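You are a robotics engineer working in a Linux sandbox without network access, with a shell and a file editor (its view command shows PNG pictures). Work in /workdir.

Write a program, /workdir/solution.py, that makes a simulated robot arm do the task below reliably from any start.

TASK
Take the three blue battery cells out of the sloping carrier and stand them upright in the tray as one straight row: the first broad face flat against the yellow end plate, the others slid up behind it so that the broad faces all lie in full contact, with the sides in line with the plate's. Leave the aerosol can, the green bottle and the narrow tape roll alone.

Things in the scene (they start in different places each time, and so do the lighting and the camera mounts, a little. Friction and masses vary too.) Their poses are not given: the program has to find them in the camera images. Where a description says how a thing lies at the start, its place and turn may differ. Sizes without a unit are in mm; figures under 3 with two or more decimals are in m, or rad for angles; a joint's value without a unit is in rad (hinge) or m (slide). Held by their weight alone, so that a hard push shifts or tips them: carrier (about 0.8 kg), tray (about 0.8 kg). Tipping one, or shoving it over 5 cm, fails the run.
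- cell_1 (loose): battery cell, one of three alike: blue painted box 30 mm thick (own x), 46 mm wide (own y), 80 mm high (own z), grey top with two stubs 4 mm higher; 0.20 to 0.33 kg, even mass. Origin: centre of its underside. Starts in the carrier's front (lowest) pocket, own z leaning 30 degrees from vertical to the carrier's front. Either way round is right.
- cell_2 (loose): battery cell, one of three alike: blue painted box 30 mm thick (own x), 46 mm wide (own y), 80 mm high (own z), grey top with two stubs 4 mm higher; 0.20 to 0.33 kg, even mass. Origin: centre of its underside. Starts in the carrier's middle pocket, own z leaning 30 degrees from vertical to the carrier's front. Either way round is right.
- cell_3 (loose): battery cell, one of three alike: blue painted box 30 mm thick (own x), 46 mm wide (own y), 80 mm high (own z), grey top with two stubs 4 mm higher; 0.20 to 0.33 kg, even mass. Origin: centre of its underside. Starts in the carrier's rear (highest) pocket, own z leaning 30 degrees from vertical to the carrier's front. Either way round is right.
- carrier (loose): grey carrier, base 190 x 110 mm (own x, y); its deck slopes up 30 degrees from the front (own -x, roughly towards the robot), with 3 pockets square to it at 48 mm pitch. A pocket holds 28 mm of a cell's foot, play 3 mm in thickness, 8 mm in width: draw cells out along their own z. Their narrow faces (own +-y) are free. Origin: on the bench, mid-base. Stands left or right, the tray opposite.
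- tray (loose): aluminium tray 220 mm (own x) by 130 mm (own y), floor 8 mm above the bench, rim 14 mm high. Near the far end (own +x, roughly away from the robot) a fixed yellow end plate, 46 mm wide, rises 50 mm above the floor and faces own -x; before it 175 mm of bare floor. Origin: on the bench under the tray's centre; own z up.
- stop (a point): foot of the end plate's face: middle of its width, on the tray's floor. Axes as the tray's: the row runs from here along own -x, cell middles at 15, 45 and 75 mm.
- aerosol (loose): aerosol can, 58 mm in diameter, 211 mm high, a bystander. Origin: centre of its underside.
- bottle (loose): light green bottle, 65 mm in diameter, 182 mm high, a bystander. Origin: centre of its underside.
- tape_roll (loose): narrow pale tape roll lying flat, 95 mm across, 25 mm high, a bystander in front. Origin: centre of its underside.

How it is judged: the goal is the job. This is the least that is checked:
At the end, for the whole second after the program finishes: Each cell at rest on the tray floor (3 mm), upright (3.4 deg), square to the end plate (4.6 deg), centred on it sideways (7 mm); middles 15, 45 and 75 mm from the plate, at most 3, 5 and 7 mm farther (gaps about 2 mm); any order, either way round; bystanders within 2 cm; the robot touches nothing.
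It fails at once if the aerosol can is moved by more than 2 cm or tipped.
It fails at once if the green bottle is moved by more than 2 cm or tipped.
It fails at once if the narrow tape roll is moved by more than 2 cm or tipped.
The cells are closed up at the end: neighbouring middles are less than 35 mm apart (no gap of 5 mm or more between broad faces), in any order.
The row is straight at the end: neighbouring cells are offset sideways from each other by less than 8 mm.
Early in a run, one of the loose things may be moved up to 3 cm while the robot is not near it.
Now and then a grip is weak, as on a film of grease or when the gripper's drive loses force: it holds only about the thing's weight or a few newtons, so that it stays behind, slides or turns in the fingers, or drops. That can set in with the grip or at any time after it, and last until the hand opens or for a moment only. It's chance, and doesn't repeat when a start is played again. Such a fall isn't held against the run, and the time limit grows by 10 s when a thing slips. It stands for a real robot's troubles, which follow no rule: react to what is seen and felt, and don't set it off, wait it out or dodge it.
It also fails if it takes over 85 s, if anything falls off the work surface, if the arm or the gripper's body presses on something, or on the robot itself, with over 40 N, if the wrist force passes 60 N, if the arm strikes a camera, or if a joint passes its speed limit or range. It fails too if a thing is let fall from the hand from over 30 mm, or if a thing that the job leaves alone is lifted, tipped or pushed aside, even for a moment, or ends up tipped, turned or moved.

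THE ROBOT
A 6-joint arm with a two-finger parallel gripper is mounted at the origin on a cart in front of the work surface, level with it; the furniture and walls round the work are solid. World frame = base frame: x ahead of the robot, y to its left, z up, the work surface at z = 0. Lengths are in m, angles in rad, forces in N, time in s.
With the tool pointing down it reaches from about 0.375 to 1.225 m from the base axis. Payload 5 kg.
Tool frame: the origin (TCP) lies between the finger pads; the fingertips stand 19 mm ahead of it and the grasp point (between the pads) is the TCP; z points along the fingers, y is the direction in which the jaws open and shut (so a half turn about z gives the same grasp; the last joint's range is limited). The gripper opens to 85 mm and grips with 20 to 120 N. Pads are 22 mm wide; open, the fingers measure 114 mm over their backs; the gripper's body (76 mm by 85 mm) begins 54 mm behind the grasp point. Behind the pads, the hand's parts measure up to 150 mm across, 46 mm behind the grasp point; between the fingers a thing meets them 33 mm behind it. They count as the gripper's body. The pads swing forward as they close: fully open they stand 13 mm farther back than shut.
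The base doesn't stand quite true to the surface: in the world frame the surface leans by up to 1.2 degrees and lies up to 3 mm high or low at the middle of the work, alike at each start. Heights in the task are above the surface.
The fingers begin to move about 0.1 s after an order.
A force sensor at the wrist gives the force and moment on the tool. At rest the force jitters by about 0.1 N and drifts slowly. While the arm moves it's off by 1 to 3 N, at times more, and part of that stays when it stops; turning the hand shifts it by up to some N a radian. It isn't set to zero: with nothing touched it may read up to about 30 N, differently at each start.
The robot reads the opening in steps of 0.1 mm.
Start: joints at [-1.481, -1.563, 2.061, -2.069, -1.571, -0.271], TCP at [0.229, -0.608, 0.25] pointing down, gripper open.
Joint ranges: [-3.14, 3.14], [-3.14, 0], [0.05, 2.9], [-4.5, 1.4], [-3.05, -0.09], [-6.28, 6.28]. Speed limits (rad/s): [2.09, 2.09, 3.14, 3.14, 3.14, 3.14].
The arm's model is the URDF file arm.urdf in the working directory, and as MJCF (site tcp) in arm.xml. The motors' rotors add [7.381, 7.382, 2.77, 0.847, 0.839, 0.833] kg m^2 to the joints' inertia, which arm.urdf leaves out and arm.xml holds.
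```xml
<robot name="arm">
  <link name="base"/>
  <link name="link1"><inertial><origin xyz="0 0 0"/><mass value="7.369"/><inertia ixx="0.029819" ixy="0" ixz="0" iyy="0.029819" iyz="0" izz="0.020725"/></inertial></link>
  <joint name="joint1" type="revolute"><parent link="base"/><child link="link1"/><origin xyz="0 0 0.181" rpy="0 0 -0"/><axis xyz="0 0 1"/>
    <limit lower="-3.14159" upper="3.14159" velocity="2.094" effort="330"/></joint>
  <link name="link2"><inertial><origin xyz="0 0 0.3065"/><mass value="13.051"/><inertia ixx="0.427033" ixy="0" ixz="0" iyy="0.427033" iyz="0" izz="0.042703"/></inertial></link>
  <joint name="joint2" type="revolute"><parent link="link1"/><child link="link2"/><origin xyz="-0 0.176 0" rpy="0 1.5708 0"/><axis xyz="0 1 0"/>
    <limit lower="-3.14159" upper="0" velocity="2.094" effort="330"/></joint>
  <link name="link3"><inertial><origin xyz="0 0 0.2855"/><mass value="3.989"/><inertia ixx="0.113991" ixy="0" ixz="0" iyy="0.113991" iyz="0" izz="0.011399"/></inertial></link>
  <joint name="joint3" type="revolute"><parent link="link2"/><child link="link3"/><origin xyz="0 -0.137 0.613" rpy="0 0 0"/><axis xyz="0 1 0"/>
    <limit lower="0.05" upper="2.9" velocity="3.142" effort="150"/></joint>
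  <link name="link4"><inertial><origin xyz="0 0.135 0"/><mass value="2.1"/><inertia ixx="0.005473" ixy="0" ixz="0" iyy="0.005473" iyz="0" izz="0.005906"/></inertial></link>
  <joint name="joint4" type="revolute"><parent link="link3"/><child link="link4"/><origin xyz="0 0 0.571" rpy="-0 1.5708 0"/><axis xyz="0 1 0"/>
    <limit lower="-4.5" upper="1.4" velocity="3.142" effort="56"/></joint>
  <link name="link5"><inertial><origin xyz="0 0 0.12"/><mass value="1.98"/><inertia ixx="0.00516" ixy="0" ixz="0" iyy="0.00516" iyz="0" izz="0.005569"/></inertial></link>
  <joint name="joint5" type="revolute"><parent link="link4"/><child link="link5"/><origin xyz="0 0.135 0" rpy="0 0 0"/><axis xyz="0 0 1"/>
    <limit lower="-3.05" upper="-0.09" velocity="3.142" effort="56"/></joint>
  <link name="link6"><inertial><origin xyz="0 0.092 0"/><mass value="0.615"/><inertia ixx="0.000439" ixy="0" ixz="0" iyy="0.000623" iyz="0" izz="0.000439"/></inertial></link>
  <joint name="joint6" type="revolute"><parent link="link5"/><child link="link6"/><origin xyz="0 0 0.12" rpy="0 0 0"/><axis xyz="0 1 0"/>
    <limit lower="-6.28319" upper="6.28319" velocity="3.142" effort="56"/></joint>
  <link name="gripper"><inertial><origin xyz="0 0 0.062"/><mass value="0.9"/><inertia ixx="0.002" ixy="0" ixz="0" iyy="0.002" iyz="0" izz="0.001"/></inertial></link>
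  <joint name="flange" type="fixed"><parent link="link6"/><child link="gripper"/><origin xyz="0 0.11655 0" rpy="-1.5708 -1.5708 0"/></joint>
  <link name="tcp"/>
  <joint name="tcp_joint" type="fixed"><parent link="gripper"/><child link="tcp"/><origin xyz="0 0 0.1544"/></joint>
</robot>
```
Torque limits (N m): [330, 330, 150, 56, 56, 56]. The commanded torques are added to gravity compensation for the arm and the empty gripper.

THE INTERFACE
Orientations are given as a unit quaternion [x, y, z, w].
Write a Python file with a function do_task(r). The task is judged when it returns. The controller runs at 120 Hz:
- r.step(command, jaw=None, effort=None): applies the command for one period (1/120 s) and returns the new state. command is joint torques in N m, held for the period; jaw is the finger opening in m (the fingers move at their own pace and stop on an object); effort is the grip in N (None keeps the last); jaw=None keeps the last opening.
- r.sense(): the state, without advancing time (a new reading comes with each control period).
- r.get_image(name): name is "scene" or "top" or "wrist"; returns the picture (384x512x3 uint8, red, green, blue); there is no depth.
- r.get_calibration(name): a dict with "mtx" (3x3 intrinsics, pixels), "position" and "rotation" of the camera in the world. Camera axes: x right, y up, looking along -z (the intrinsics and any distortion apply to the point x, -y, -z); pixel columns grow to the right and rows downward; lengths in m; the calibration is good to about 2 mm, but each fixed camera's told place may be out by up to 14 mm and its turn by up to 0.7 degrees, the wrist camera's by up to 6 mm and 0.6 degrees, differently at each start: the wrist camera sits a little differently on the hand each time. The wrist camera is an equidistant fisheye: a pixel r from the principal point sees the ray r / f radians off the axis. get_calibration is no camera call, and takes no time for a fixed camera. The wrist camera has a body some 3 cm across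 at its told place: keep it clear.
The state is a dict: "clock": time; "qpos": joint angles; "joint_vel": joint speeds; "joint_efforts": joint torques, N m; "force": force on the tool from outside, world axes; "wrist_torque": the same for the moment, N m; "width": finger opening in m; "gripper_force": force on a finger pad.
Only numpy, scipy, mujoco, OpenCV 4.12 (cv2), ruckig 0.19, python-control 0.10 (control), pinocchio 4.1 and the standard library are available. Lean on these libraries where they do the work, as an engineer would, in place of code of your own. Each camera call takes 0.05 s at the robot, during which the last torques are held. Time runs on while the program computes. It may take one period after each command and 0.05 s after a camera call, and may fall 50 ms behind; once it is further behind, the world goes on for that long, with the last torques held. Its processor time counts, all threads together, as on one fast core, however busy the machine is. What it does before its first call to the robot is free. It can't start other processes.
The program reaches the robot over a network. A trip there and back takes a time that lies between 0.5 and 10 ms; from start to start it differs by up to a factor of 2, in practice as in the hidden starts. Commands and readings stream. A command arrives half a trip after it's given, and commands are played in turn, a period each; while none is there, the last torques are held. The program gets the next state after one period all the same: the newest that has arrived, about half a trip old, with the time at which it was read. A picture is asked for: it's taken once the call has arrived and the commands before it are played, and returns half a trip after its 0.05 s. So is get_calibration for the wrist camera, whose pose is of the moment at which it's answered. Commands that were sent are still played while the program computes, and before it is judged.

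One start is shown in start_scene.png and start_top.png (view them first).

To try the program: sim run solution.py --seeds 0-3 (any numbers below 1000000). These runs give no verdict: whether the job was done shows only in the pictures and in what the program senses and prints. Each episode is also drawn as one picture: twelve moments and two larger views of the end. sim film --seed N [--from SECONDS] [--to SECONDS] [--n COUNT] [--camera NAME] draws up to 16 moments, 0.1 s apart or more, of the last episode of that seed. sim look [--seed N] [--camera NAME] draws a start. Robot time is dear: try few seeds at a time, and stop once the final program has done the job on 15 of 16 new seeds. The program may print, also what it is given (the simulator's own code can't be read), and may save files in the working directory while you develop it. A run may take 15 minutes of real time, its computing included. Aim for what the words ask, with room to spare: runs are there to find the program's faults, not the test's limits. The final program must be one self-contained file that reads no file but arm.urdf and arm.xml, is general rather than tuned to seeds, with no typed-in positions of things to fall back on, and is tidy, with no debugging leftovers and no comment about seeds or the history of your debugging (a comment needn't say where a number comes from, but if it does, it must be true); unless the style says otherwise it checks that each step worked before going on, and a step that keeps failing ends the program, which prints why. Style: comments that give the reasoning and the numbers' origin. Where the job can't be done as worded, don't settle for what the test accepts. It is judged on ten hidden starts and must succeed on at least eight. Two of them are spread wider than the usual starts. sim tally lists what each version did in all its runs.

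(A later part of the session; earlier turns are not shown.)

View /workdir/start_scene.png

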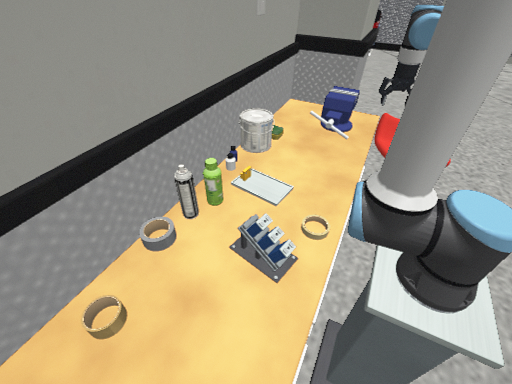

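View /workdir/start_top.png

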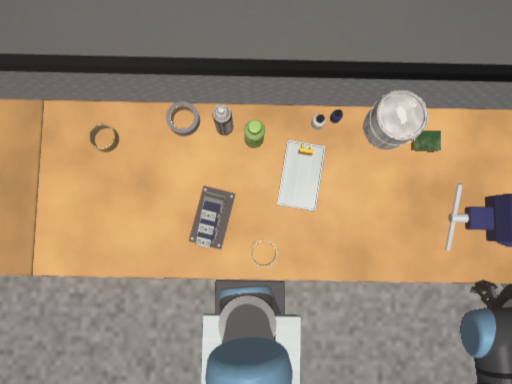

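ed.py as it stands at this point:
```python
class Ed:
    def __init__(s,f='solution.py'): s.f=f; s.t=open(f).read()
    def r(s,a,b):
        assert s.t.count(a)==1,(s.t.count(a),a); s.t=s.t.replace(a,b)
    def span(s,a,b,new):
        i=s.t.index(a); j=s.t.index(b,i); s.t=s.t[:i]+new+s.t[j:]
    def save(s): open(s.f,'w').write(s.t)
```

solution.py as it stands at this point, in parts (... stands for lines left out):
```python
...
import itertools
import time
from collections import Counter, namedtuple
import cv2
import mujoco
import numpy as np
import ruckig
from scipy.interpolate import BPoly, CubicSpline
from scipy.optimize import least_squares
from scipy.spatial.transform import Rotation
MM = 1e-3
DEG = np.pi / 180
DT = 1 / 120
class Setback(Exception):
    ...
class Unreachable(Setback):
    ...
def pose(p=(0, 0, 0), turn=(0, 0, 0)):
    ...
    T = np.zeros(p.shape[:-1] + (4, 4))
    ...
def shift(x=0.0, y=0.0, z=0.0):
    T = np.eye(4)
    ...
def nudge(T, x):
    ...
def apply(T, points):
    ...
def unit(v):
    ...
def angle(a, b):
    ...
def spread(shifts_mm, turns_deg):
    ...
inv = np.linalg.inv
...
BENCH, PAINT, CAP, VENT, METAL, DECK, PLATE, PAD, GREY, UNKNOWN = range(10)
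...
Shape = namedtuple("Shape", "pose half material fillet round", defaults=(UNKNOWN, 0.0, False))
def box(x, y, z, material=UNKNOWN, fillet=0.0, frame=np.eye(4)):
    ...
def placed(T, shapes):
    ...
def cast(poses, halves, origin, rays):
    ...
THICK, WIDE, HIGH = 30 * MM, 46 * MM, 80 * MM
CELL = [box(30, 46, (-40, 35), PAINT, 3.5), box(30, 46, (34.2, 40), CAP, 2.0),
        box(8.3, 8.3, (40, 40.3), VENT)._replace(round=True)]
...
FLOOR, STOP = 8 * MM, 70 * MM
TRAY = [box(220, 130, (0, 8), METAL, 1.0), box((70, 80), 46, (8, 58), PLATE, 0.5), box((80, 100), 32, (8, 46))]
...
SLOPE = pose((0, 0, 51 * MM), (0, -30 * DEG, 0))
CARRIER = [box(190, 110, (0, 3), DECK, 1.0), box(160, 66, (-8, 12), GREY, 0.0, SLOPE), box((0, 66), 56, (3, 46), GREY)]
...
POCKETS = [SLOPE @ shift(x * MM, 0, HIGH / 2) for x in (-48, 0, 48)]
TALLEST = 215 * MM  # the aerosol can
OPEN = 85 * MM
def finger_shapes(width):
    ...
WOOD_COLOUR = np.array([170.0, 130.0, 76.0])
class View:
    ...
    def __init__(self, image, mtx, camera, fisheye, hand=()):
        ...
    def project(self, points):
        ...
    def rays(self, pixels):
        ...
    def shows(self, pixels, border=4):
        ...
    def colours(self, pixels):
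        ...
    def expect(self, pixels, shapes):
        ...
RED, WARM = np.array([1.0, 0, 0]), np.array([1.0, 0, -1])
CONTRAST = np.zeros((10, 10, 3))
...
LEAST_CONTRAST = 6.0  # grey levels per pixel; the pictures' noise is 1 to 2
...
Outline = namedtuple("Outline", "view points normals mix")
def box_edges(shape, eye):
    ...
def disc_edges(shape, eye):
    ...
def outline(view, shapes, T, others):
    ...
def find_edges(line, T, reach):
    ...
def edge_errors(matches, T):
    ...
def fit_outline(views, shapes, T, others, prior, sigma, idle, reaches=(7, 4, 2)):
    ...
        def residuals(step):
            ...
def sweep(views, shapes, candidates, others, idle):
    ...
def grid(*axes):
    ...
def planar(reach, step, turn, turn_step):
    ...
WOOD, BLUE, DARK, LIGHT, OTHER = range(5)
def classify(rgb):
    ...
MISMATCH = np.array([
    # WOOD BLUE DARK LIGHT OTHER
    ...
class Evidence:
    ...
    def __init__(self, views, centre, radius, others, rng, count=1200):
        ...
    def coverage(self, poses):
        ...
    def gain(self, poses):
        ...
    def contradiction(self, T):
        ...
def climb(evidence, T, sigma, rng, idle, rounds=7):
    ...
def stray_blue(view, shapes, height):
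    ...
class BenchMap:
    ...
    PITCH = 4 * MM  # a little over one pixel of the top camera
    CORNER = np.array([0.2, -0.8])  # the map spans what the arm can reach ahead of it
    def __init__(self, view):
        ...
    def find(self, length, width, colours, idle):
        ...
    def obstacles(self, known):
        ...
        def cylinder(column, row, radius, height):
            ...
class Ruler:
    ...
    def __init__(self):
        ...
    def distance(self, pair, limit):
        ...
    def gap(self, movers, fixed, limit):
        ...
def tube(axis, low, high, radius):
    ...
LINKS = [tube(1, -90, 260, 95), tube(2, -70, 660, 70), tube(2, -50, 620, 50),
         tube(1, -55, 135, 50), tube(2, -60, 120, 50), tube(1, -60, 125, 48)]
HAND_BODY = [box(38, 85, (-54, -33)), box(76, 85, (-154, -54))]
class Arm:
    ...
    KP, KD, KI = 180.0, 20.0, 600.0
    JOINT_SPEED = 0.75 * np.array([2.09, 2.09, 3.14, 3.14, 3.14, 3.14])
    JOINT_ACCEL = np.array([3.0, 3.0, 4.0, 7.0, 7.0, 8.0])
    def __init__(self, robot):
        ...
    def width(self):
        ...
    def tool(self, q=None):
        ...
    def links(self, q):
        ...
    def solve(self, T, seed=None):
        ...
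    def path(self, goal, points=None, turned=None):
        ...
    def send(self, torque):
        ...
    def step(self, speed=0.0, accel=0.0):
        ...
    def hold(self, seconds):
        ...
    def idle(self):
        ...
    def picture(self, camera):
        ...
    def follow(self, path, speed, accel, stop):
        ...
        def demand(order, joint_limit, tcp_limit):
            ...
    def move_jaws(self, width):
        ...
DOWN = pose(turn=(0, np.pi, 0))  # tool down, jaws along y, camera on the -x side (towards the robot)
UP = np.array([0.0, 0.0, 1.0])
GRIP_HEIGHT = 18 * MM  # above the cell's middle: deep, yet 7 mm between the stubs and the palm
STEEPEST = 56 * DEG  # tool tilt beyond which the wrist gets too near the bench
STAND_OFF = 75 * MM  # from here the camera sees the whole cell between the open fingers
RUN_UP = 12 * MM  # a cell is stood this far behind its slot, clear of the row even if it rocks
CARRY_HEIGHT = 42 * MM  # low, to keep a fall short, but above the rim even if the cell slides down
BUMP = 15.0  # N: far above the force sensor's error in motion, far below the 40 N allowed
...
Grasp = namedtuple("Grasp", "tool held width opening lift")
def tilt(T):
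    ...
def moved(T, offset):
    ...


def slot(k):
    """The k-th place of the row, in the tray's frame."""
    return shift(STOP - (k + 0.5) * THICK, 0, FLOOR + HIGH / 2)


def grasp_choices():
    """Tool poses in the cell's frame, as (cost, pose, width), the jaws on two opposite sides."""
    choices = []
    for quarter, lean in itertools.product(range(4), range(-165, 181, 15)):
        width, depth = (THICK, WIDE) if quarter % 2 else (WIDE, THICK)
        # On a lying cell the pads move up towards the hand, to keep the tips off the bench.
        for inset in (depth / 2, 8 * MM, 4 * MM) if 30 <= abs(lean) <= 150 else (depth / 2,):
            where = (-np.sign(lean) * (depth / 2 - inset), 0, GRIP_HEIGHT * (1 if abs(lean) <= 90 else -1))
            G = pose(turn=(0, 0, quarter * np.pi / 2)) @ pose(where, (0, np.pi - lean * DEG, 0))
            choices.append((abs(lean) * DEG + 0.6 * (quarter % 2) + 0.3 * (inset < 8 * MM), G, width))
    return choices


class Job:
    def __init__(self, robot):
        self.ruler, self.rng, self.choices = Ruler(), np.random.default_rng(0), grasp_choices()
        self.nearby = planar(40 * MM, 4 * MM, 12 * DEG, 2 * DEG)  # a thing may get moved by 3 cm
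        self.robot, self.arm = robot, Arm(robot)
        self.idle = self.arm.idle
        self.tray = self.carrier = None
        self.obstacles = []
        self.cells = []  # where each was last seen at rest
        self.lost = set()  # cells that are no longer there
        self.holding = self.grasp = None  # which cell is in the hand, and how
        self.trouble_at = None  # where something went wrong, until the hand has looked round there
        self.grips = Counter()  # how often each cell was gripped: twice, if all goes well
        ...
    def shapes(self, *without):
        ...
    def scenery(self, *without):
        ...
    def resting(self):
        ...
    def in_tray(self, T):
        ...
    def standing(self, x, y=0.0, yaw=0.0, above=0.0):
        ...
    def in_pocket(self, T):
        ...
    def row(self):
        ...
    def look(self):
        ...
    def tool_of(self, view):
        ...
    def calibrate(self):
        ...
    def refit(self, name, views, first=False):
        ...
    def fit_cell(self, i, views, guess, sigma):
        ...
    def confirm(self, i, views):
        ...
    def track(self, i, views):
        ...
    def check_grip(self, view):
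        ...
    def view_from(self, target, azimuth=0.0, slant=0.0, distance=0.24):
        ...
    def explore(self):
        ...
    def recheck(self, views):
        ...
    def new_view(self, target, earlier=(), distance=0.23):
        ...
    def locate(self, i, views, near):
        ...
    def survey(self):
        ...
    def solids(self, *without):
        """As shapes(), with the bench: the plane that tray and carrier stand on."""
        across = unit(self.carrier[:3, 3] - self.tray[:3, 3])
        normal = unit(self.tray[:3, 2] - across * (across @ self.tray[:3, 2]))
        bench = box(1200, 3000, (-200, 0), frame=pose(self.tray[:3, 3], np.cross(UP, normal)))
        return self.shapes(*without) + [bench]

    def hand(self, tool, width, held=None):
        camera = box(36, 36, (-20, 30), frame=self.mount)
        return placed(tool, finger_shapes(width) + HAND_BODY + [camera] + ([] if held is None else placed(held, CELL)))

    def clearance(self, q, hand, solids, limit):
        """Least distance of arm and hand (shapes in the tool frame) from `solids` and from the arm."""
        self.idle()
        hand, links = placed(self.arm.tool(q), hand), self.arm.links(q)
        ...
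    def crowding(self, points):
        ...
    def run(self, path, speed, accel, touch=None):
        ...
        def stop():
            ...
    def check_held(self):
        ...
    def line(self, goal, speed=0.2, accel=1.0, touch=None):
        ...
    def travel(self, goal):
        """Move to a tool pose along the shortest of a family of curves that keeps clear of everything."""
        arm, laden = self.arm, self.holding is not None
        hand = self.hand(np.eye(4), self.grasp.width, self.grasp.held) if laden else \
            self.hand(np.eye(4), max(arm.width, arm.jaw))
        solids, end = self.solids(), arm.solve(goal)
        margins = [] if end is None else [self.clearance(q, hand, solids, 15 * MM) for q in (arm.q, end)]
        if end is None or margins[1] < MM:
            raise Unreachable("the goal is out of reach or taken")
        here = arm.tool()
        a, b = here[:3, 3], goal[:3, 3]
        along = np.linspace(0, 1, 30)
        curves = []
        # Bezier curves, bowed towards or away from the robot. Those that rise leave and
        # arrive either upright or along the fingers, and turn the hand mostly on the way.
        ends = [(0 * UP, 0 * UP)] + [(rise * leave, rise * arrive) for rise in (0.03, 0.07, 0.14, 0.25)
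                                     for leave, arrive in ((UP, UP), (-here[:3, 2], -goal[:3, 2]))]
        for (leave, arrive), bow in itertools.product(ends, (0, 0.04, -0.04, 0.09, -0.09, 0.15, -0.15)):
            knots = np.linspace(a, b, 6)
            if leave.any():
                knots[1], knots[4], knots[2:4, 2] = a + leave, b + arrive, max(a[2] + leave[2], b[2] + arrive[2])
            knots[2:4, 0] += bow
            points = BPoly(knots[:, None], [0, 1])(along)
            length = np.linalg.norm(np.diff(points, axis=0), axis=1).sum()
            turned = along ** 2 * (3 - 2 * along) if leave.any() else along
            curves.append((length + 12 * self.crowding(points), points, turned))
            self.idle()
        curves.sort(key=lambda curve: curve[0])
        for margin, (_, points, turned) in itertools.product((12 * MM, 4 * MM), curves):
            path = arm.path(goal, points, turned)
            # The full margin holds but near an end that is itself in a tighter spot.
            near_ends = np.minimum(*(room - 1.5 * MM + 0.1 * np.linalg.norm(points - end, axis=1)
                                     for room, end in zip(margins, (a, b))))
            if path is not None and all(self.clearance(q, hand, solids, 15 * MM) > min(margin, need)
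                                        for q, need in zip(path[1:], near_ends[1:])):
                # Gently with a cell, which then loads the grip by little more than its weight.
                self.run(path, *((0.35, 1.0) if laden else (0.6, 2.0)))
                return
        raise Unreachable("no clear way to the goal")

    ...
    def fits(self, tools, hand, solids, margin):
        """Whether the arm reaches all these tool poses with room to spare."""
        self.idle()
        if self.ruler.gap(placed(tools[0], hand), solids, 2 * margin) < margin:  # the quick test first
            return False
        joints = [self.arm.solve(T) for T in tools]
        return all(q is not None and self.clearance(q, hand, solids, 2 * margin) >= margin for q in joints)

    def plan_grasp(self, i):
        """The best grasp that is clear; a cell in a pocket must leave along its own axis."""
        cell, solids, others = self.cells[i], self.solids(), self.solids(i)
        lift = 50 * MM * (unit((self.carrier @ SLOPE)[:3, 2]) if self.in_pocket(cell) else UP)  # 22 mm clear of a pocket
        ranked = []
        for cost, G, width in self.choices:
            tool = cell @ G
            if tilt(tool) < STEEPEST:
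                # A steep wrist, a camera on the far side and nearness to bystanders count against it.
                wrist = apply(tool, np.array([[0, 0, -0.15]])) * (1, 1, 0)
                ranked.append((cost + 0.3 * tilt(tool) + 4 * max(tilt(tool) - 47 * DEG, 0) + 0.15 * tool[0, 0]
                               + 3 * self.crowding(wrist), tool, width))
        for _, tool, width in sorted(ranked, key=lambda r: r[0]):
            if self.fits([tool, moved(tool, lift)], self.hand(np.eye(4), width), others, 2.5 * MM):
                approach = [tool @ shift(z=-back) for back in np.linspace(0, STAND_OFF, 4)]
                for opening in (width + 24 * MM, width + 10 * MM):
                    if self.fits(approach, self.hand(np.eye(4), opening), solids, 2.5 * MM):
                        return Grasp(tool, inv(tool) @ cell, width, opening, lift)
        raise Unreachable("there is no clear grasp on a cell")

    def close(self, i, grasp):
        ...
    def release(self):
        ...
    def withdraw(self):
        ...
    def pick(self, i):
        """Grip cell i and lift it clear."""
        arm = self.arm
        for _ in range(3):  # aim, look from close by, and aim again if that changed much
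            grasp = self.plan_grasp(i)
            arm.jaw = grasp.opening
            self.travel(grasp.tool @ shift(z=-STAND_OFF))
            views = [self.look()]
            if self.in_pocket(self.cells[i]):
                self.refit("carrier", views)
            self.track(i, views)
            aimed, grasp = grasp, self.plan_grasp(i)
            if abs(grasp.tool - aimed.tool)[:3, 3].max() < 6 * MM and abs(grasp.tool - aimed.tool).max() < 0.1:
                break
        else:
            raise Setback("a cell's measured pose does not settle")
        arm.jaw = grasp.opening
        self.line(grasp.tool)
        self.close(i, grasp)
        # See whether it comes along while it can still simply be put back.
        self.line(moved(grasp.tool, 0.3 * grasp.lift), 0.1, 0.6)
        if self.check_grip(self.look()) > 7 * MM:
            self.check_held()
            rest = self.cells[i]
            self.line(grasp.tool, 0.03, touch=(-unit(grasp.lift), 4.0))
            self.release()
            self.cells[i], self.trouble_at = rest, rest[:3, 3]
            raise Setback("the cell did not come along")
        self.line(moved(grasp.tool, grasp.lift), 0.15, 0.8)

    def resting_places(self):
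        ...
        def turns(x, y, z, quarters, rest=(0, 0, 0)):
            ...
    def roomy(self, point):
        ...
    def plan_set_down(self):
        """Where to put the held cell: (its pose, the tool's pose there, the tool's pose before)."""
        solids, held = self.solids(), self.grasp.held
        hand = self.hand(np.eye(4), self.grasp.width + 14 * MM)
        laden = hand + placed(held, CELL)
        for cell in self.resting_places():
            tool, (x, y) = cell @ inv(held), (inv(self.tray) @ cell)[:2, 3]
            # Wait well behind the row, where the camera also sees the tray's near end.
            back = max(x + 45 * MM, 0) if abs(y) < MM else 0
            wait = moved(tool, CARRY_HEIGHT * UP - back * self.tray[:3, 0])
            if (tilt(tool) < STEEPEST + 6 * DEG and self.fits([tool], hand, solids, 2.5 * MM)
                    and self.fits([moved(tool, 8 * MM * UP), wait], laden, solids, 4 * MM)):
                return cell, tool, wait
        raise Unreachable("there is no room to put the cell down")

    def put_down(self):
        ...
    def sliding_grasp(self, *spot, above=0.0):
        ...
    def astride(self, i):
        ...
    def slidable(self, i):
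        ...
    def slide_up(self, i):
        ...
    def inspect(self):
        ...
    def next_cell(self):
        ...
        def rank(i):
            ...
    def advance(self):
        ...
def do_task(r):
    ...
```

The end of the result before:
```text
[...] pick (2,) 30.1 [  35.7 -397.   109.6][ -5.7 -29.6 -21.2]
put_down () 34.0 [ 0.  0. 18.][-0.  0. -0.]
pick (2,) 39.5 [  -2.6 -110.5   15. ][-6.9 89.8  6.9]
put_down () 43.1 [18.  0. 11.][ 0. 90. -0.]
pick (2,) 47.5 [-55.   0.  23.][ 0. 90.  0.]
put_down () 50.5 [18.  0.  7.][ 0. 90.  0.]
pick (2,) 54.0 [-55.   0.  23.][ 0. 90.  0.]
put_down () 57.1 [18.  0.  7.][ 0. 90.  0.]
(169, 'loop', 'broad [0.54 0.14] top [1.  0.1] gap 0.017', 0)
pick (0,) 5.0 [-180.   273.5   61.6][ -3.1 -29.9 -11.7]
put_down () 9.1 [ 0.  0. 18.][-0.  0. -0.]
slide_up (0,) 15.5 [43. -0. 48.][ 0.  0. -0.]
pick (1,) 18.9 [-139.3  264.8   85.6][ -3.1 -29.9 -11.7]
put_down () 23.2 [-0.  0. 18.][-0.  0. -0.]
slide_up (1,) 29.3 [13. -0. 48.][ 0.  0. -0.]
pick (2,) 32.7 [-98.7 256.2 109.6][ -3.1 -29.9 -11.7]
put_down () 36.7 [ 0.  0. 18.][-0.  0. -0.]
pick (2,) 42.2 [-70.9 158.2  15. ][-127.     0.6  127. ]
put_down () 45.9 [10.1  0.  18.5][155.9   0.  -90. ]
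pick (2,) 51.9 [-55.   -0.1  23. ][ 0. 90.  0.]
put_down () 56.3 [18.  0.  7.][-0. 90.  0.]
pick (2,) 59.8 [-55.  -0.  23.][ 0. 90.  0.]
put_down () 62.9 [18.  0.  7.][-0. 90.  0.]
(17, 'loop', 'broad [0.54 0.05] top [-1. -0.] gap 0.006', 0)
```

```bash
cd /workdir; python - <<'E'
from ed import Ed
e=Ed()
e.span("def grasp_choices","class Job",'''def grasp_choices():
    """Ways to grip two opposite sides of a cell, as (cost, tool's pose in the cell's frame, width).

    The cost grows with the hand's lean from the cell's own axis: to stand the cell up, the
    hand must be tilted by just that much.
    """
    choices = []
    for quarter, lean in itertools.product(range(4), range(-165, 181, 15)):
        width, depth = (THICK, WIDE) if quarter % 2 else (WIDE, THICK)
        # On a lying cell the pads may move towards the hand, to keep their tips off the
        # bench, and towards the cell's middle, to get past whatever lies next to it.
        lying = 30 <= abs(lean) <= 150
        for inset, reach in itertools.product((depth / 2, 8 * MM, 4 * MM), (1, 0.3)) if lying else [(depth / 2, 1)]:
            where = (-np.sign(lean) * (depth / 2 - inset), 0, reach * GRIP_HEIGHT * (1 if abs(lean) <= 90 else -1))
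            G = pose(turn=(0, 0, quarter * np.pi / 2)) @ pose(where, (0, np.pi - lean * DEG, 0))
            cost = abs(lean) * DEG + 0.6 * (quarter % 2) + 0.3 * (inset < 8 * MM) + 0.1 * (reach < 1)
            choices.append((cost, G, width))
    return choices


''')
e.span("    def plan_grasp","    def close",'''    def plan_grasp(self, cell, others, most_lean=np.pi):
        """The best grasp on a cell that is clear of `others`, or None."""
        solids = others + placed(cell, CELL)
        # A cell must leave its pocket along the pocket's axis; 50 mm puts its foot 22 mm clear.
        lift = 50 * MM * ((self.carrier @ SLOPE)[:3, 2] if self.in_pocket(cell) else UP)
        ranked = []
        for cost, G, width in self.choices:
            tool = cell @ G
            if tool[2, 2] < -np.cos(STEEPEST) and -G[2, 2] >= np.cos(most_lean):
                # A steep hand, a camera on the far side and nearness to bystanders count against it.
                wrist = apply(tool, np.array([[0, 0, -0.15]])) * (1, 1, 0)
                ranked.append((cost + 0.3 * tilt(tool) + 4 * max(tilt(tool) - 47 * DEG, 0) + 0.15 * tool[0, 0]
                               + 3 * self.crowding(wrist), tool, width))
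        ranked.sort(key=lambda choice: choice[0])
        for margin, (_, tool, width) in itertools.product((2.5 * MM, MM), ranked):
            if self.fits([tool, moved(tool, lift)], self.hand(np.eye(4), width), others, margin):
                approach = [tool @ shift(z=-back) for back in np.linspace(0, STAND_OFF, 4)]
                for opening in width + np.array([24 * MM, 12 * MM, 6 * MM]):
                    if self.fits(approach, self.hand(np.eye(4), opening), solids, margin):
                        return Grasp(tool, inv(tool) @ cell, width, opening, lift)
        return None

    def grasp_for(self, i):
        grasp = self.plan_grasp(self.cells[i], self.solids(i))
        if grasp is None:
            self.trouble_at = self.cells[i][:3, 3]
            raise Unreachable("there is no clear grasp on a cell")
        return grasp

''')
e.t=e.t.replace("self.plan_grasp(i)","self.grasp_for(i)")
e.r("""            if (tilt(tool) < STEEPEST + 6 * DEG and self.fits([tool], hand, solids, 2.5 * MM)
                    and self.fits([moved(tool, 8 * MM * UP), wait], laden, solids, 4 * MM)):
                return cell, tool, wait""","""            if (tilt(tool) < STEEPEST + 6 * DEG and self.fits([tool], hand, solids, 2.5 * MM)
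                    and self.fits([moved(tool, 8 * MM * UP), wait], laden, solids, 4 * MM)
                    # A cell left lying must be open to a grasp that can then stand it up.
                    and (cell[2, 2] > 0.9 or self.plan_grasp(cell, solids, 50 * DEG))):
                return cell, tool, wait""")
# hand shapes in the tool frame only
e.r('''    def hand(self, tool, width, held=None):
        camera = box(36, 36, (-20, 30), frame=self.mount)
        return placed(tool, finger_shapes(width) + HAND_BODY + [camera] + ([] if held is None else placed(held, CELL)))''','''    def hand(self, width):
        """Fingers, body and camera, in the tool frame."""
        return finger_shapes(width) + HAND_BODY + [box(36, 36, (-20, 30), frame=self.mount)]''')
e.r("""        hand = self.hand(np.eye(4), self.grasp.width, self.grasp.held) if laden else \\
            self.hand(np.eye(4), max(arm.width, arm.jaw))""","""        hand = self.hand(max(arm.width, arm.jaw)) + (placed(self.grasp.held, CELL) if laden else [])""")
e.t=e.t.replace("self.hand(np.eye(4), ","self.hand(")
e.save()
E
export OMP_NUM_THREADS=1 OPENBLAS_NUM_THREADS=1; time python kin.py 0 400
```

```text
Counter({'ok': 385, 'there is no room to put the cell down': 13, 'there is no clear grasp on a cell': 2})
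times [45.06 48.88] [55.92 63.23 71.39]
(70, 'there is no room to put the cell down', 'upside [ 0.47 -0.23] top [-0. -0.] gap 0.006 car [ 593.7 -262.9    0. ][ 0.   0.  -3.3] grips 4', 0)
(83, 'there is no clear grasp on a cell', 'narrow [0.45 0.07] top [ 0.3 -1. ] gap 0.008 car [475.3 175.4   0. ][  0.    0.  -20.2] grips 1', 0)
(139, 'there is no room to put the cell down', 'upside [ 0.53 -0.22] top [-0.  0.] gap 0.001 car [433.3 309.    0. ][  0.   0. -33.] grips 2', 0)
(154, 'there is no room to put the cell down', 'upside [0.51 0.25] top [0. 0.] gap 0.001 car [ 455.9 -299.6    0. ][  0.    0.  -33.7] grips 2', 0)
(245, 'there is no room to put the cell down', 'upside [ 0.45 -0.01] top [-0.  0.] gap 0.004 car [440.5 206.7   0. ][ 0.   0.  -0.5] grips 2', 0)
(250, 'there is no room to put the cell down', 'upside [ 0.52 -0.05] top [-0. -0.] gap 0.036 car [ 434.8 -163.9    0. ][  0.    0.  -19.4] grips 6', 0)
(273, 'there is no room to put the cell down', 'upside [0.42 0.27] top [ 0. -0.] gap 0.001 car [ 577.6 -313.8    0. ][ 0.   0.  25.2] grips 2', 0)
(302, 'there is no room to put the cell down', 'upside [0.64 0.2 ] top [-0. -0.] gap 0.001 car [ 520.2 -142.1    0. ][  0.    0.  -20.3] grips 4', 0)
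(317, 'there is no room to put the cell down', 'upside [0.49 0.11] top [-0.  0.] gap 0.050 car [556.1 227.2   0. ][  0.    0.  -34.2] grips 2', 0)
(322, 'there is no clear grasp on a cell', 'broad [0.45 0.08] top [-1. -0.] gap 0.008 car [ 466.9 -227.2    0. ][  0.    0.  -24.9] grips 1', 0)
(331, 'there is no room to put the cell down', 'upside [ 0.44 -0.09] top [0. 0.] gap 0.019 car [ 475.5 -285.9    0. ][ 0.   0.  -4.2] grips 2', 0)
(337, 'there is no room to put the cell down', 'upside [ 0.43 -0.15] top [-0.  0.] gap 0.001 car [585.1 236.8   0. ][ 0.   0.  11.5] grips 6', 0)
(369, 'there is no room to put the cell down', 'upside [0.47 0.04] top [-0.  0.] gap 0.012 car [ 461.  -187.2    0. ][ 0.   0.  -6.9] grips 2', 0)
(371, 'there is no room to put the cell down', 'upside [ 0.49 -0.24] top [-0. -0.] gap 0.001 car [436.5 256.6   0. ][ 0.   0.  -7.7] grips 4', 0)
(377, 'there is no room to put the cell down', 'upside [0.49 0.03] top [0. 0.] gap 0.004 car [548.5 265.    0. ][  0.    0.  -19.9] grips 4', 0)

real	1m44.760s
user	6m50.201s
sys	0m0.286s
```

```bash
cd /workdir; python - <<'E'
from ed import Ed
e=Ed()
e.r("""            cost = abs(lean) * DEG + 0.6 * (quarter % 2) + 0.3 * (inset < 8 * MM) + 0.1 * (reach < 1)
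""","""            cost = abs(lean) * DEG + 0.6 * (quarter % 2) + 0.3 * (inset < 8 * MM) + 0.1 * (reach < 1)
            cost += abs(lean) > 90 and inset > 8 * MM  # gripped by its foot, it will have to be laid down
""")
e.save()
E
export OMP_NUM_THREADS=1 OPENBLAS_NUM_THREADS=1; python kin.py 230 380; sed -n '1,480p' solution.py
```

```bash
cd /workdir; awk '/^# -+ the job/{f=1} f' solution.py | sed -n '1,380p'
```

```bash
cd /workdir; awk '/^# -+ the job/{f=1} f' solution.py | sed -n '381,800p'
```

```text
Counter({'ok': 149, 'there is no clear grasp on a cell': 1})
times [45.36 48.88] [56.48 66.35 75.08]
(322, 'there is no clear grasp on a cell', 'broad [0.45 0.08] top [-1. -0.] gap 0.008 car [ 466.9 -227.2    0. ][  0.    0.  -24.9] grips 1', 0)
"""Move three battery cells from the sloping carrier into a closed row in the tray.

Seeing: tray, carrier and cells are modelled as boxes. The top camera places them
roughly; their outlines in the wrist camera's pictures place them to about 1 mm.
The finger pads, whose place on the hand is known, calibrate that camera's mount.

Doing: a cell is gripped by its narrow faces, drawn out along its own axis, stood on
the tray's floor a little behind its slot and let go, so that it settles flat. It is
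then gripped again and slid forward until the wrist feels the plate or the row.

Checking: each turn of the main loop picks its action from where the cells were last
seen. A cell that stayed behind, slid, turned or fell is so handled like any other.

Units are m, rad, N and s. A pose is a 4x4 matrix.
"""
import itertools
import time
from collections import Counter, namedtuple

import cv2
import mujoco
import numpy as np
import ruckig
from scipy.interpolate import BPoly, CubicSpline
from scipy.optimize import least_squares
from scipy.spatial.transform import Rotation

MM = 1e-3
DEG = np.pi / 180
DT = 1 / 120


class Setback(Exception):
    """A step did not work; the main loop looks again and retries."""


class Unreachable(Setback):
    """No clear motion was found for a step."""


# ------------------------------------------------------------------ geometry

def pose(p=(0, 0, 0), turn=(0, 0, 0)):
    """Pose(s) from position(s) and rotation vector(s)."""
    p, turn = np.broadcast_arrays(np.asarray(p, float), np.asarray(turn, float))
    T = np.zeros(p.shape[:-1] + (4, 4))
    T[..., :3, :3] = Rotation.from_rotvec(np.array(turn)).as_matrix()
    T[..., :3, 3] = p
    T[..., 3, 3] = 1
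    return T


def shift(x=0.0, y=0.0, z=0.0):
    T = np.eye(4)
    T[:3, 3] = x, y, z
    return T


def nudge(T, x):
    """T changed by the 6-vector(s) x (shift, rotation vector) in its own frame."""
    return T @ pose(x[..., :3], x[..., 3:])


def apply(T, points):
    return points @ T[..., :3, :3].swapaxes(-1, -2) + T[..., None, :3, 3]


def unit(v):
    return v / np.linalg.norm(v, axis=-1, keepdims=True)


def angle(a, b):
    return np.arccos(np.clip(unit(a) @ unit(b), -1, 1))


def spread(shifts_mm, turns_deg):
    """A 6-vector of standard deviations for nudge()."""
    return np.r_[np.multiply(shifts_mm, MM), np.multiply(turns_deg, DEG)]


inv = np.linalg.inv

# What a surface is made of. VENT is the dark dot in the middle of a cell's grey CAP. GREY
# parts are modelled too roughly for their edges to be used. UNKNOWN has no predictable colour.
BENCH, PAINT, CAP, VENT, METAL, DECK, PLATE, PAD, GREY, UNKNOWN = range(10)

# A box with edges rounded by `fillet`, or, if `round`, a cylinder along its own z.
Shape = namedtuple("Shape", "pose half material fillet round", defaults=(UNKNOWN, 0.0, False))


def box(x, y, z, material=UNKNOWN, fillet=0.0, frame=np.eye(4)):
    """A box from its (low, high) extents in mm; a single number is a full width about 0."""
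    low, high = np.array([(-e / 2, e / 2) if np.isscalar(e) else sorted(e) for e in (x, y, z)]).T * MM
    return Shape(frame @ shift(*(low + high) / 2), (high - low) / 2, material, fillet * MM)


def placed(T, shapes):
    return [Shape(T @ s.pose, *s[1:]) for s in shapes]


def cast(poses, halves, origin, rays):
    """Slab test of m rays from one origin against n boxes: (n, m) distances, inf on a miss."""
    back = poses[:, :3, :3].swapaxes(1, 2)
    start = (back @ (origin - poses[:, :3, 3])[..., None]).astype(np.float32)
    pace = 1 / (back.astype(np.float32) @ rays.T.astype(np.float32) + np.float32(1e-12))
    middle, reach = -start * pace, np.abs(pace) * np.float32(halves)[..., None]
    enter, leave = (middle - reach).max(1), (middle + reach).min(1)
    return np.where((enter < leave) & (enter > 0), enter, np.inf)


# Cell. Its frame here is at the middle of the 30 x 46 x 80 box. Sizes that the task does
# not state (here and below) were measured in wrist pictures.
THICK, WIDE, HIGH = 30 * MM, 46 * MM, 80 * MM
CELL = [box(30, 46, (-40, 35), PAINT, 3.5), box(30, 46, (34.2, 40), CAP, 2.0),
        box(8.3, 8.3, (40, 40.3), VENT)._replace(round=True)]
CELL += [box(14, (8 * s, 21 * s), (40, 44), GREY) for s in (-1, 1)]

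# Tray, in its own frame. STOP is the x of the plate's face: a 5 mm rim, then 175 mm of floor.
FLOOR, STOP = 8 * MM, 70 * MM
TRAY = [box(220, 130, (0, 8), METAL, 1.0), box((70, 80), 46, (8, 58), PLATE, 0.5), box((80, 100), 32, (8, 46))]
TRAY += [box(220, (60 * s, 65 * s), (8, 14), METAL, 1.0) for s in (-1, 1)]
TRAY += [box((105 * s, 110 * s), 130, (8, 14), METAL, 1.0) for s in (-1, 1)]

# Carrier. SLOPE is the frame of the middle pocket's floor, z square to the deck.
SLOPE = pose((0, 0, 51 * MM), (0, -30 * DEG, 0))
CARRIER = [box(190, 110, (0, 3), DECK, 1.0), box(160, 66, (-8, 12), GREY, 0.0, SLOPE), box((0, 66), 56, (3, 46), GREY)]
CARRIER += [box((x - 7.5, x + 7.5), 56, (12, 28), DECK, 2.0, SLOPE) for x in (-72, -24, 24, 72)]
POCKETS = [SLOPE @ shift(x * MM, 0, HIGH / 2) for x in (-48, 0, 48)]

TALLEST = 215 * MM  # the aerosol can
OPEN = 85 * MM


def finger_shapes(width):
    """Pads, fingers and linkage in the tool frame. The pads swing back 13 mm, along an arc, as they open."""
    w = width / MM / 2
    tip = 19 - 13 * (width / OPEN) ** 2
    shapes = [box(21.2, (s * w, s * (w + 7)), (tip - 37, tip), PAD) for s in (-1, 1)]
    shapes += [box(16, (s * (w + 7), s * (w + 14.5)), (tip - 37, tip - 4)) for s in (-1, 1)]
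    shapes += [box(38, (s * (w + 4), s * (w + 33)), (tip - 60, tip - 39)) for s in (-1, 1)]
    return shapes + [box(38, max(2 * w + 65, 128), (-100, -62))]


# ------------------------------------------------------------------ vision

WOOD_COLOUR = np.array([170.0, 130.0, 76.0])


class View:
    """A picture, the pose of its camera, and the shapes of the hand at that moment."""

    def __init__(self, image, mtx, camera, fisheye, hand=()):
        # The lighting varies; scale the colours so that the bench's wood always looks alike.
        some = image[::4, ::4].reshape(-1, 3).astype(float)
        wood = some[(some[:, 0] > 1.1 * some[:, 1]) & (some[:, 0] > 1.4 * some[:, 2] + 10)]
        gain = WOOD_COLOUR / np.median(wood, 0) if len(wood) > 200 else np.ones(3)
        self.rgb = image * gain.astype(np.float32)
        self.focal, self.centre = mtx[0, 0], mtx[:2, 2]
        self.camera, self.fisheye, self.hand = camera, fisheye, list(hand)
        self.origin = camera[:3, 3]

    def project(self, points):
        p = (points - self.origin) @ self.camera[:3, :3] * (1, -1, -1)
        off = np.hypot(p[..., 0], p[..., 1]) + 1e-12
        scale = np.arctan2(off, p[..., 2]) / off if self.fisheye else 1 / p[..., 2]
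        return self.centre + self.focal * p[..., :2] * scale[..., None]

    def rays(self, pixels):
        xy = (pixels - self.centre) / self.focal
        off = np.linalg.norm(xy, axis=1) + 1e-12
        depth = off / np.tan(off) if self.fisheye else np.ones(len(xy))
        return unit(np.c_[xy, depth] * (1, -1, -1)) @ self.camera[:3, :3].T

    def shows(self, pixels, border=4):
        return np.all((pixels > border) & (pixels < np.array(self.rgb.shape[1::-1]) - 1 - border), -1)

    def colours(self, pixels):
        """Interpolated colours at an (n, m, 2) array of pixels."""
        return cv2.remap(self.rgb, pixels.astype(np.float32), None, cv2.INTER_LINEAR,
                         borderMode=cv2.BORDER_REPLICATE)

    def expect(self, pixels, shapes):
        """Distance and material of the first of `shapes` (or the hand) behind each pixel."""
        shapes = shapes + self.hand
        depth = cast(np.array([s.pose for s in shapes]), np.array([s.half for s in shapes]),
                     self.origin, self.rays(pixels))
        material, depth = np.array([s.material for s in shapes])[depth.argmin(0)], depth.min(0)
        return depth, np.where(np.isfinite(depth), material, BENCH)


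# For an edge between two materials (inside, outside): the mix of R, G, B that rises across
# it, outwards. Only contrast is used, since smudges on the lens shift the colours
# themselves. Shading hardly shows in these mixes: the paint has next to no red in any
# light, and grey has as much red as blue. Other pairs make no dependable edge.
RED, WARM = np.array([1.0, 0, 0]), np.array([1.0, 0, -1])
CONTRAST = np.zeros((10, 10, 3))
CONTRAST[PAINT, [BENCH, METAL, PLATE]] = RED
CONTRAST[PAINT, [CAP, DECK, GREY]] = WARM
CONTRAST[[CAP, METAL, DECK], BENCH] = WARM
CONTRAST[CAP, PAINT] = -WARM
CONTRAST[VENT, [CAP, GREY]] = RED
CONTRAST[PLATE, METAL] = -WARM
CONTRAST[PAD, BENCH] = RED
LEAST_CONTRAST = 6.0  # grey levels per pixel; the pictures' noise is 1 to 2

# Points of a body's outline in one view: in the body's frame, with the outward normal in
# the picture and the colour mix that rises along it.
Outline = namedtuple("Outline", "view points normals mix")


def box_edges(shape, eye):
    """Points on the box's silhouette from `eye`, with tangents and a way into the box."""
    eye = apply(inv(shape.pose), eye[None])[0]
    for k, si, sj in itertools.product(range(3), (-1, 1), (-1, 1)):
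        i, j = (k + 1) % 3, (k + 2) % 3
        corner, along = np.zeros(3), np.eye(3)[k]
        corner[[i, j]] = si * shape.half[i], sj * shape.half[j]
        facing = [a for a in (i, j) if eye[a] / corner[a] > 1]
        if len(facing) != 1 or shape.half[k] < 5 * MM:
            continue
        count = int(np.clip(shape.half[k] / (1.5 * MM), 6, 20))
        points = corner + np.outer(np.linspace(-1, 1, count) * (shape.half[k] - 3 * MM), along)
        inward = -np.sign(corner)
        inward[facing[0]] = 0
        out = unit(np.cross(points - eye, along))  # the line of sight grazes the fillet, not the sharp corner
        points += shape.fillet * (out * np.sign(out @ np.sign(corner))[:, None] - np.sign(corner))
        turn = shape.pose[:3, :3]
        yield np.c_[apply(shape.pose, points), np.tile(np.r_[turn @ along, turn @ inward], (count, 1))]


def disc_edges(shape, eye):
    """As box_edges, for the rim of a flat disc."""
    if angle(shape.pose[:3, 2], eye - shape.pose[:3, 3]) < 60 * DEG:
        a = np.linspace(0, 2 * np.pi, 16, endpoint=False)
        out, along = (np.c_[np.cos(b), np.sin(b)] @ shape.pose[:3, :2].T for b in (a, a + np.pi / 2))
        yield np.c_[shape.pose[:3, 3] + shape.half[0] * out, along, -out]


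def outline(view, shapes, T, others):
    """The part of a body's outline that should show as an edge, with the body at pose T."""
    own = placed(T, shapes)
    rows = [np.c_[edge, np.tile((s.material, s.fillet), (len(edge), 1))] for s in own if CONTRAST[s.material].any()
            for edge in (disc_edges if s.round else box_edges)(s, view.origin)]
    points, along, inward, material, fillet = np.split(np.vstack(rows), [3, 6, 9, 10], axis=1)
    pixels = view.project(points)
    distance = np.linalg.norm(points - view.origin, axis=1)
    normals = unit(view.project(points + MM * along) - pixels)[:, ::-1] * (1, -1)
    normals *= -np.sign(np.sum(normals * (view.project(points + MM * inward) - pixels), 1))[:, None]
    # Look at the model just inside the edge, just outside (past the corner that the fillet
    # cuts off) and well outside: the edge must be unhidden and stand alone.
    clear = 0.3 + 0.5 * view.focal * fillet / distance[:, None]
    scene = [s for s in own if not s.round]
    depth, inside = view.expect(pixels - 2 * normals, own + others)
    near, outside = view.expect(pixels + clear * normals, scene + others)
    far, beyond = view.expect(pixels + (clear + 2) * normals, scene + others)
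    mix = CONTRAST[inside, outside]
    keep = (view.shows(pixels) & (inside == material[:, 0]) & mix.any(1) & np.all(mix == CONTRAST[inside, beyond], 1)
            & (np.min([depth, near, far], 0) > distance - 12 * MM))
    return Outline(view, apply(inv(T), points[keep]), normals[keep], mix[keep])


def find_edges(line, T, reach):
    """Outline points with an edge within `reach` pixels, and the pixels where that edge is."""
    pixels = line.view.project(apply(T, line.points))
    steps = np.arange(-reach - 2, reach + 3)
    profile = line.view.colours(pixels[:, None] + steps[:, None] * line.normals[:, None])
    profile = (profile @ line.mix[..., None])[..., 0]
    rise = (profile[:, 2:] - profile[:, :-2]) / 2
    steps = steps[2:-2]
    peak = (rise[:, 1:-1] >= rise[:, :-2]) & (rise[:, 1:-1] > rise[:, 2:])
    best = (peak * rise[:, 1:-1] / (1 + (steps / reach) ** 2)).argmax(1)
    row = np.arange(len(best))
    before, top, after = (rise[row, best + k] for k in range(3))
    found = peak[row, best] & (top > LEAST_CONTRAST)
    offset = steps[best] + 0.5 * (before - after) / np.minimum(before - 2 * top + after, -1e-6)
    return (Outline(line.view, *(a[found] for a in line[1:])),
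            (pixels + offset[:, None] * line.normals)[found])


def edge_errors(matches, T):
    return np.concatenate([np.sum(line.normals * (line.view.project(apply(T, line.points)) - edge), 1)
                           for line, edge in matches])


def fit_outline(views, shapes, T, others, prior, sigma, idle, reaches=(7, 4, 2)):
    """Refine pose T from edges, held to `prior` by the spreads `sigma`.

    Returns the pose and the share of its outline that lies on an edge (0 if too little
    of it is in view to tell). `idle` is called often, to keep the arm under control.
    """
    change = inv(prior) @ T
    x = np.r_[change[:3, 3], Rotation.from_matrix(change[:3, :3]).as_rotvec()] / sigma
    for reach in reaches:
        lines = [line for view in views if len((line := outline(view, shapes, T, others)).points)]
        total = sum(len(line.points) for line in lines)
        if total < 12:
            return T, 0.0
        matches = [find_edges(line, T, reach) for line in lines]

        def residuals(step):
            # Cauchy loss on the edges only. An edge is good to about half a pixel, but
            # neighbours share their errors, so each counts as good to one.
            idle()
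            error, scale = edge_errors(matches, nudge(prior, (x + step) * sigma)), reach / 4
            return np.r_[np.sign(error) * scale * np.sqrt(np.log1p((error / scale) ** 2)), x + step]

        x = x + least_squares(residuals, np.zeros(6), x_scale=10.0, max_nfev=8, ftol=2e-3).x
        T = nudge(prior, x * sigma)
    return T, np.sum(np.abs(edge_errors(matches, T)) < 1.2) / total


def sweep(views, shapes, candidates, others, idle):
    """Of many poses (the first being the best guess), the one with most contrast on its outline."""
    score = np.zeros(len(candidates))
    for view in views:
        line = outline(view, shapes, candidates[0], others)
        _, points, normals, mix = (view, *(a[::1 + len(line.points) // 80] for a in line[1:]))
        for k in range(0, len(candidates) if len(points) else 0, 250):
            pixels = view.project(apply(candidates[k:k + 250], points))
            rise = np.sum((view.colours(pixels + 3 * normals) - view.colours(pixels - 3 * normals)) * mix, -1)
            score[k:k + 250] += np.clip(rise, 0, 40).sum(1)  # capped: many edges beat one strong one
            idle()
    # Where the outline cannot tell, as along a lone straight edge, stay near the guess.
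    away = np.linalg.norm(candidates[:, :3, 3] - candidates[0, :3, 3], axis=1)
    return candidates[(score * (1 - away)).argmax()]


def grid(*axes):
    """All combinations of offsets, from a (range, step) for each axis; the zero offset first."""
    values = [sorted(np.arange(-round(r / s), round(r / s) + 1) * s, key=abs) for r, s in axes]
    return np.array(list(itertools.product(*values)))


def planar(reach, step, turn, turn_step):
    """A grid of slides and turns on the bench, as poses."""
    offsets = grid((reach, step), (reach, step), (turn, turn_step))
    return pose(offsets * (1, 1, 0), offsets * (0, 0, 1))


# Colour classes. Paint behind a smudge on the lens, or in deep shade, comes out DARK.
WOOD, BLUE, DARK, LIGHT, OTHER = range(5)


def classify(rgb):
    top = rgb.max(-1) + 8
    warmth, redness = (rgb[..., 0] - rgb[..., 2]) / top, (rgb[..., 0] - rgb[..., 1]) / top
    return np.select([(warmth < -0.3) & (top > 30) & (redness < -0.04),
                      (abs(warmth - 0.53) < 0.17) & (abs(redness - 0.225) < 0.05) & (top > 70),
                      warmth > 0.3, top < 105], [BLUE, WOOD, OTHER, DARK], LIGHT)


# How badly each colour class (columns) goes with each material (rows), from 0 to 1.
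MISMATCH = np.array([
    # WOOD BLUE DARK LIGHT OTHER
    [0.0, 1.0, 0.6, 0.6, 0.3],  # BENCH
    [1.0, 0.0, 0.3, 1.0, 1.0],  # PAINT
    [1.0, 1.0, 0.3, 0.0, 0.6],  # CAP
    [1.0, 1.0, 0.0, 0.0, 0.6],  # VENT
    [1.0, 1.0, 0.6, 0.0, 0.6],  # METAL
    [1.0, 0.9, 0.1, 0.1, 0.6],  # DECK
    [0.5, 1.0, 0.5, 0.5, 0.0],  # PLATE
    [0.2, 0.8, 0.0, 0.0, 0.0],  # PAD
    [0.1, 0.9, 0.1, 0.1, 0.1],  # GREY
    [0.0, 0.6, 0.0, 0.0, 0.0],  # UNKNOWN
])


class Evidence:
    """Colours of random pixels round a place, for scoring poses of a cell there."""

    def __init__(self, views, centre, radius, others, rng, count=1200):
        self.samples = []
        for view in views:
            size = view.focal * radius / np.linalg.norm(centre - view.origin)
            pixels = view.project(centre) + rng.uniform(-size, size, (count, 2))
            pixels = pixels[view.shows(pixels)]
            if len(pixels):
                colour = classify(view.colours(pixels[None])[0])
                depth, material = view.expect(pixels, others)
                area = (2 * radius) ** 2 / count
                self.samples.append((view.origin, view.rays(pixels), depth, colour, material, area))

    def coverage(self, poses):
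        """Per view: which samples would show the paint, and which the cap, of a cell at each pose."""
        for origin, rays, depth, *rest in self.samples:
            hit = cast(poses, np.array([[THICK, WIDE, HIGH]]) / 2, origin, rays)
            seen = hit < depth
            axis = poses[:, :3, 2]
            height = np.sum(axis * (origin - poses[:, :3, 3]), 1)[:, None] + np.where(seen, hit, 0) * (axis @ rays.T)
            yield seen & (height < 35 * MM), seen & (height >= 35 * MM), *rest

    def gain(self, poses):
        """The area (m^2) of picture that a cell at each pose explains better than no cell."""
        total = np.zeros(len(poses))
        for paint, cap, colour, material, area in self.coverage(poses):
            without = MISMATCH[material, colour]
            total += area * (paint @ (without - MISMATCH[PAINT, colour]) + cap @ (without - MISMATCH[CAP, colour]))
        return total

    def contradiction(self, T):
        """The share of the paint of a cell at T that is seen to be something else."""
        shown, wrong = 200e-6, 0.0  # m^2; a mere sliver of paint proves nothing
        for paint, _, colour, _, area in self.coverage(T[None]):
            shown += area * paint.sum()
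            wrong += area * np.sum(MISMATCH[PAINT, colour[paint[0]]] == 1)
        return wrong / shown


def climb(evidence, T, sigma, rng, idle, rounds=7):
    """Cross-entropy search for the best cell pose near T: (pose, gain)."""
    mean, scatter, best = np.zeros(6), np.eye(6), (T, -np.inf)
    for _ in range(rounds):
        x = np.vstack([mean, rng.multivariate_normal(mean, scatter, 127)])
        poses = nudge(T, x * sigma)
        # A slight pull (5 mm^2 at one sigma) towards T settles what the pictures leave open.
        score = evidence.gain(poses) - 5e-6 * np.sum(x ** 2, 1)
        elite = np.argsort(-score)[:12]
        if score[elite[0]] > best[1]:
            best = poses[elite[0]], score[elite[0]]
        mean, scatter = x[elite].mean(0), 0.7 * np.cov(x[elite].T) + 0.3 * scatter
        idle()
    return best


def stray_blue(view, shapes, height):
    """The middle of the largest blue patch that `shapes` do not account for, or None."""
    blue = cv2.morphologyEx(np.uint8(classify(view.rgb[::2, ::2]) == BLUE), cv2.MORPH_OPEN, np.ones((2, 2)))
    rows, columns = np.nonzero(blue)
    known = np.isin(view.expect(2.0 * np.c_[columns, rows], shapes)[1], (PAINT, PAD, UNKNOWN))
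    blue[rows[known], columns[known]] = 0
    blue = cv2.morphologyEx(blue, cv2.MORPH_OPEN, np.ones((4, 4)))  # slivers along known cells
    count, _, stats, middles = cv2.connectedComponentsWithStats(blue)
    if count < 2:
        return None
    ray = view.rays(2 * middles[None, 1 + stats[1:, cv2.CC_STAT_AREA].argmax()])[0]
    return view.origin + ray * (height - view.origin[2]) / ray[2]


class BenchMap:
    """The top picture laid flat on the bench: rough places of tray, carrier and everything else."""

    PITCH = 4 * MM  # a little over one pixel of the top camera
    CORNER = np.array([0.2, -0.8])  # the map spans what the arm can reach ahead of it

    def __init__(self, view):
        self.view = view
        xy = self.CORNER + self.PITCH * np.moveaxis(np.mgrid[:260, :400], 0, -1)
        self.colour = classify(view.colours(view.project(np.dstack([xy, 0 * xy[..., 0]]))))
        wood = cv2.morphologyEx(np.uint8(self.colour == WOOD), cv2.MORPH_OPEN, np.ones((5, 5)))
        self.bench = cv2.fillConvexPoly(np.zeros_like(wood), cv2.convexHull(cv2.findNonZero(wood)), 1)

    def find(self, length, width, colours, idle):
        """Pose of the rectangle, roughly along x, that has these colours within and wood round it."""
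        within = np.float32(np.isin(self.colour, colours) & (self.bench > 0))
        wood = np.float32(self.colour == WOOD)
        x, y = np.mgrid[-36:37, -36:37] * self.PITCH
        best = (-np.inf,)
        for yaw in np.arange(-66, 67, 4) * DEG:
            beyond = np.maximum(abs(x * np.cos(yaw) + y * np.sin(yaw)) - length / 2,
                                abs(y * np.cos(yaw) - x * np.sin(yaw)) - width / 2)
            inner, border = np.float32(beyond < 0), np.float32((beyond > 0) & (beyond < 14 * MM))
            score = cv2.filter2D(within, -1, inner / inner.sum()) + cv2.filter2D(wood, -1, border / border.sum())
            _, value, _, (column, row) = cv2.minMaxLoc(score)
            best = max(best, (value, row, column, yaw))
            idle()
        value, row, column, yaw = best
        if value < 1.35:  # 2 is a perfect match, 1 the bare bench
            raise Setback("the top camera does not show both tray and carrier")
        return pose((*(self.CORNER + self.PITCH * np.array([row, column])), 0), (0, 0, yaw))

    def obstacles(self, known):
        """Upright cylinders that cover all but the `known` bodies, and the wall behind the bench."""
        taken = np.uint8(self.colour != WOOD) & cv2.erode(self.bench, np.ones((5, 5)))
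        signs = np.array(list(itertools.product((-1, 1), repeat=3)))
        for shapes in known:
            sight = np.vstack([apply(s.pose, signs * s.half) for s in shapes]) - self.view.origin
            shadow = self.view.origin[:2] - sight[:, :2] * self.view.origin[2] / sight[:, 2:]
            hull = cv2.convexHull(np.int32(np.round((shadow - self.CORNER) / self.PITCH))[:, ::-1].copy())
            cv2.polylines(cv2.fillConvexPoly(taken, hull, 0), [hull], True, 0, 5)
```

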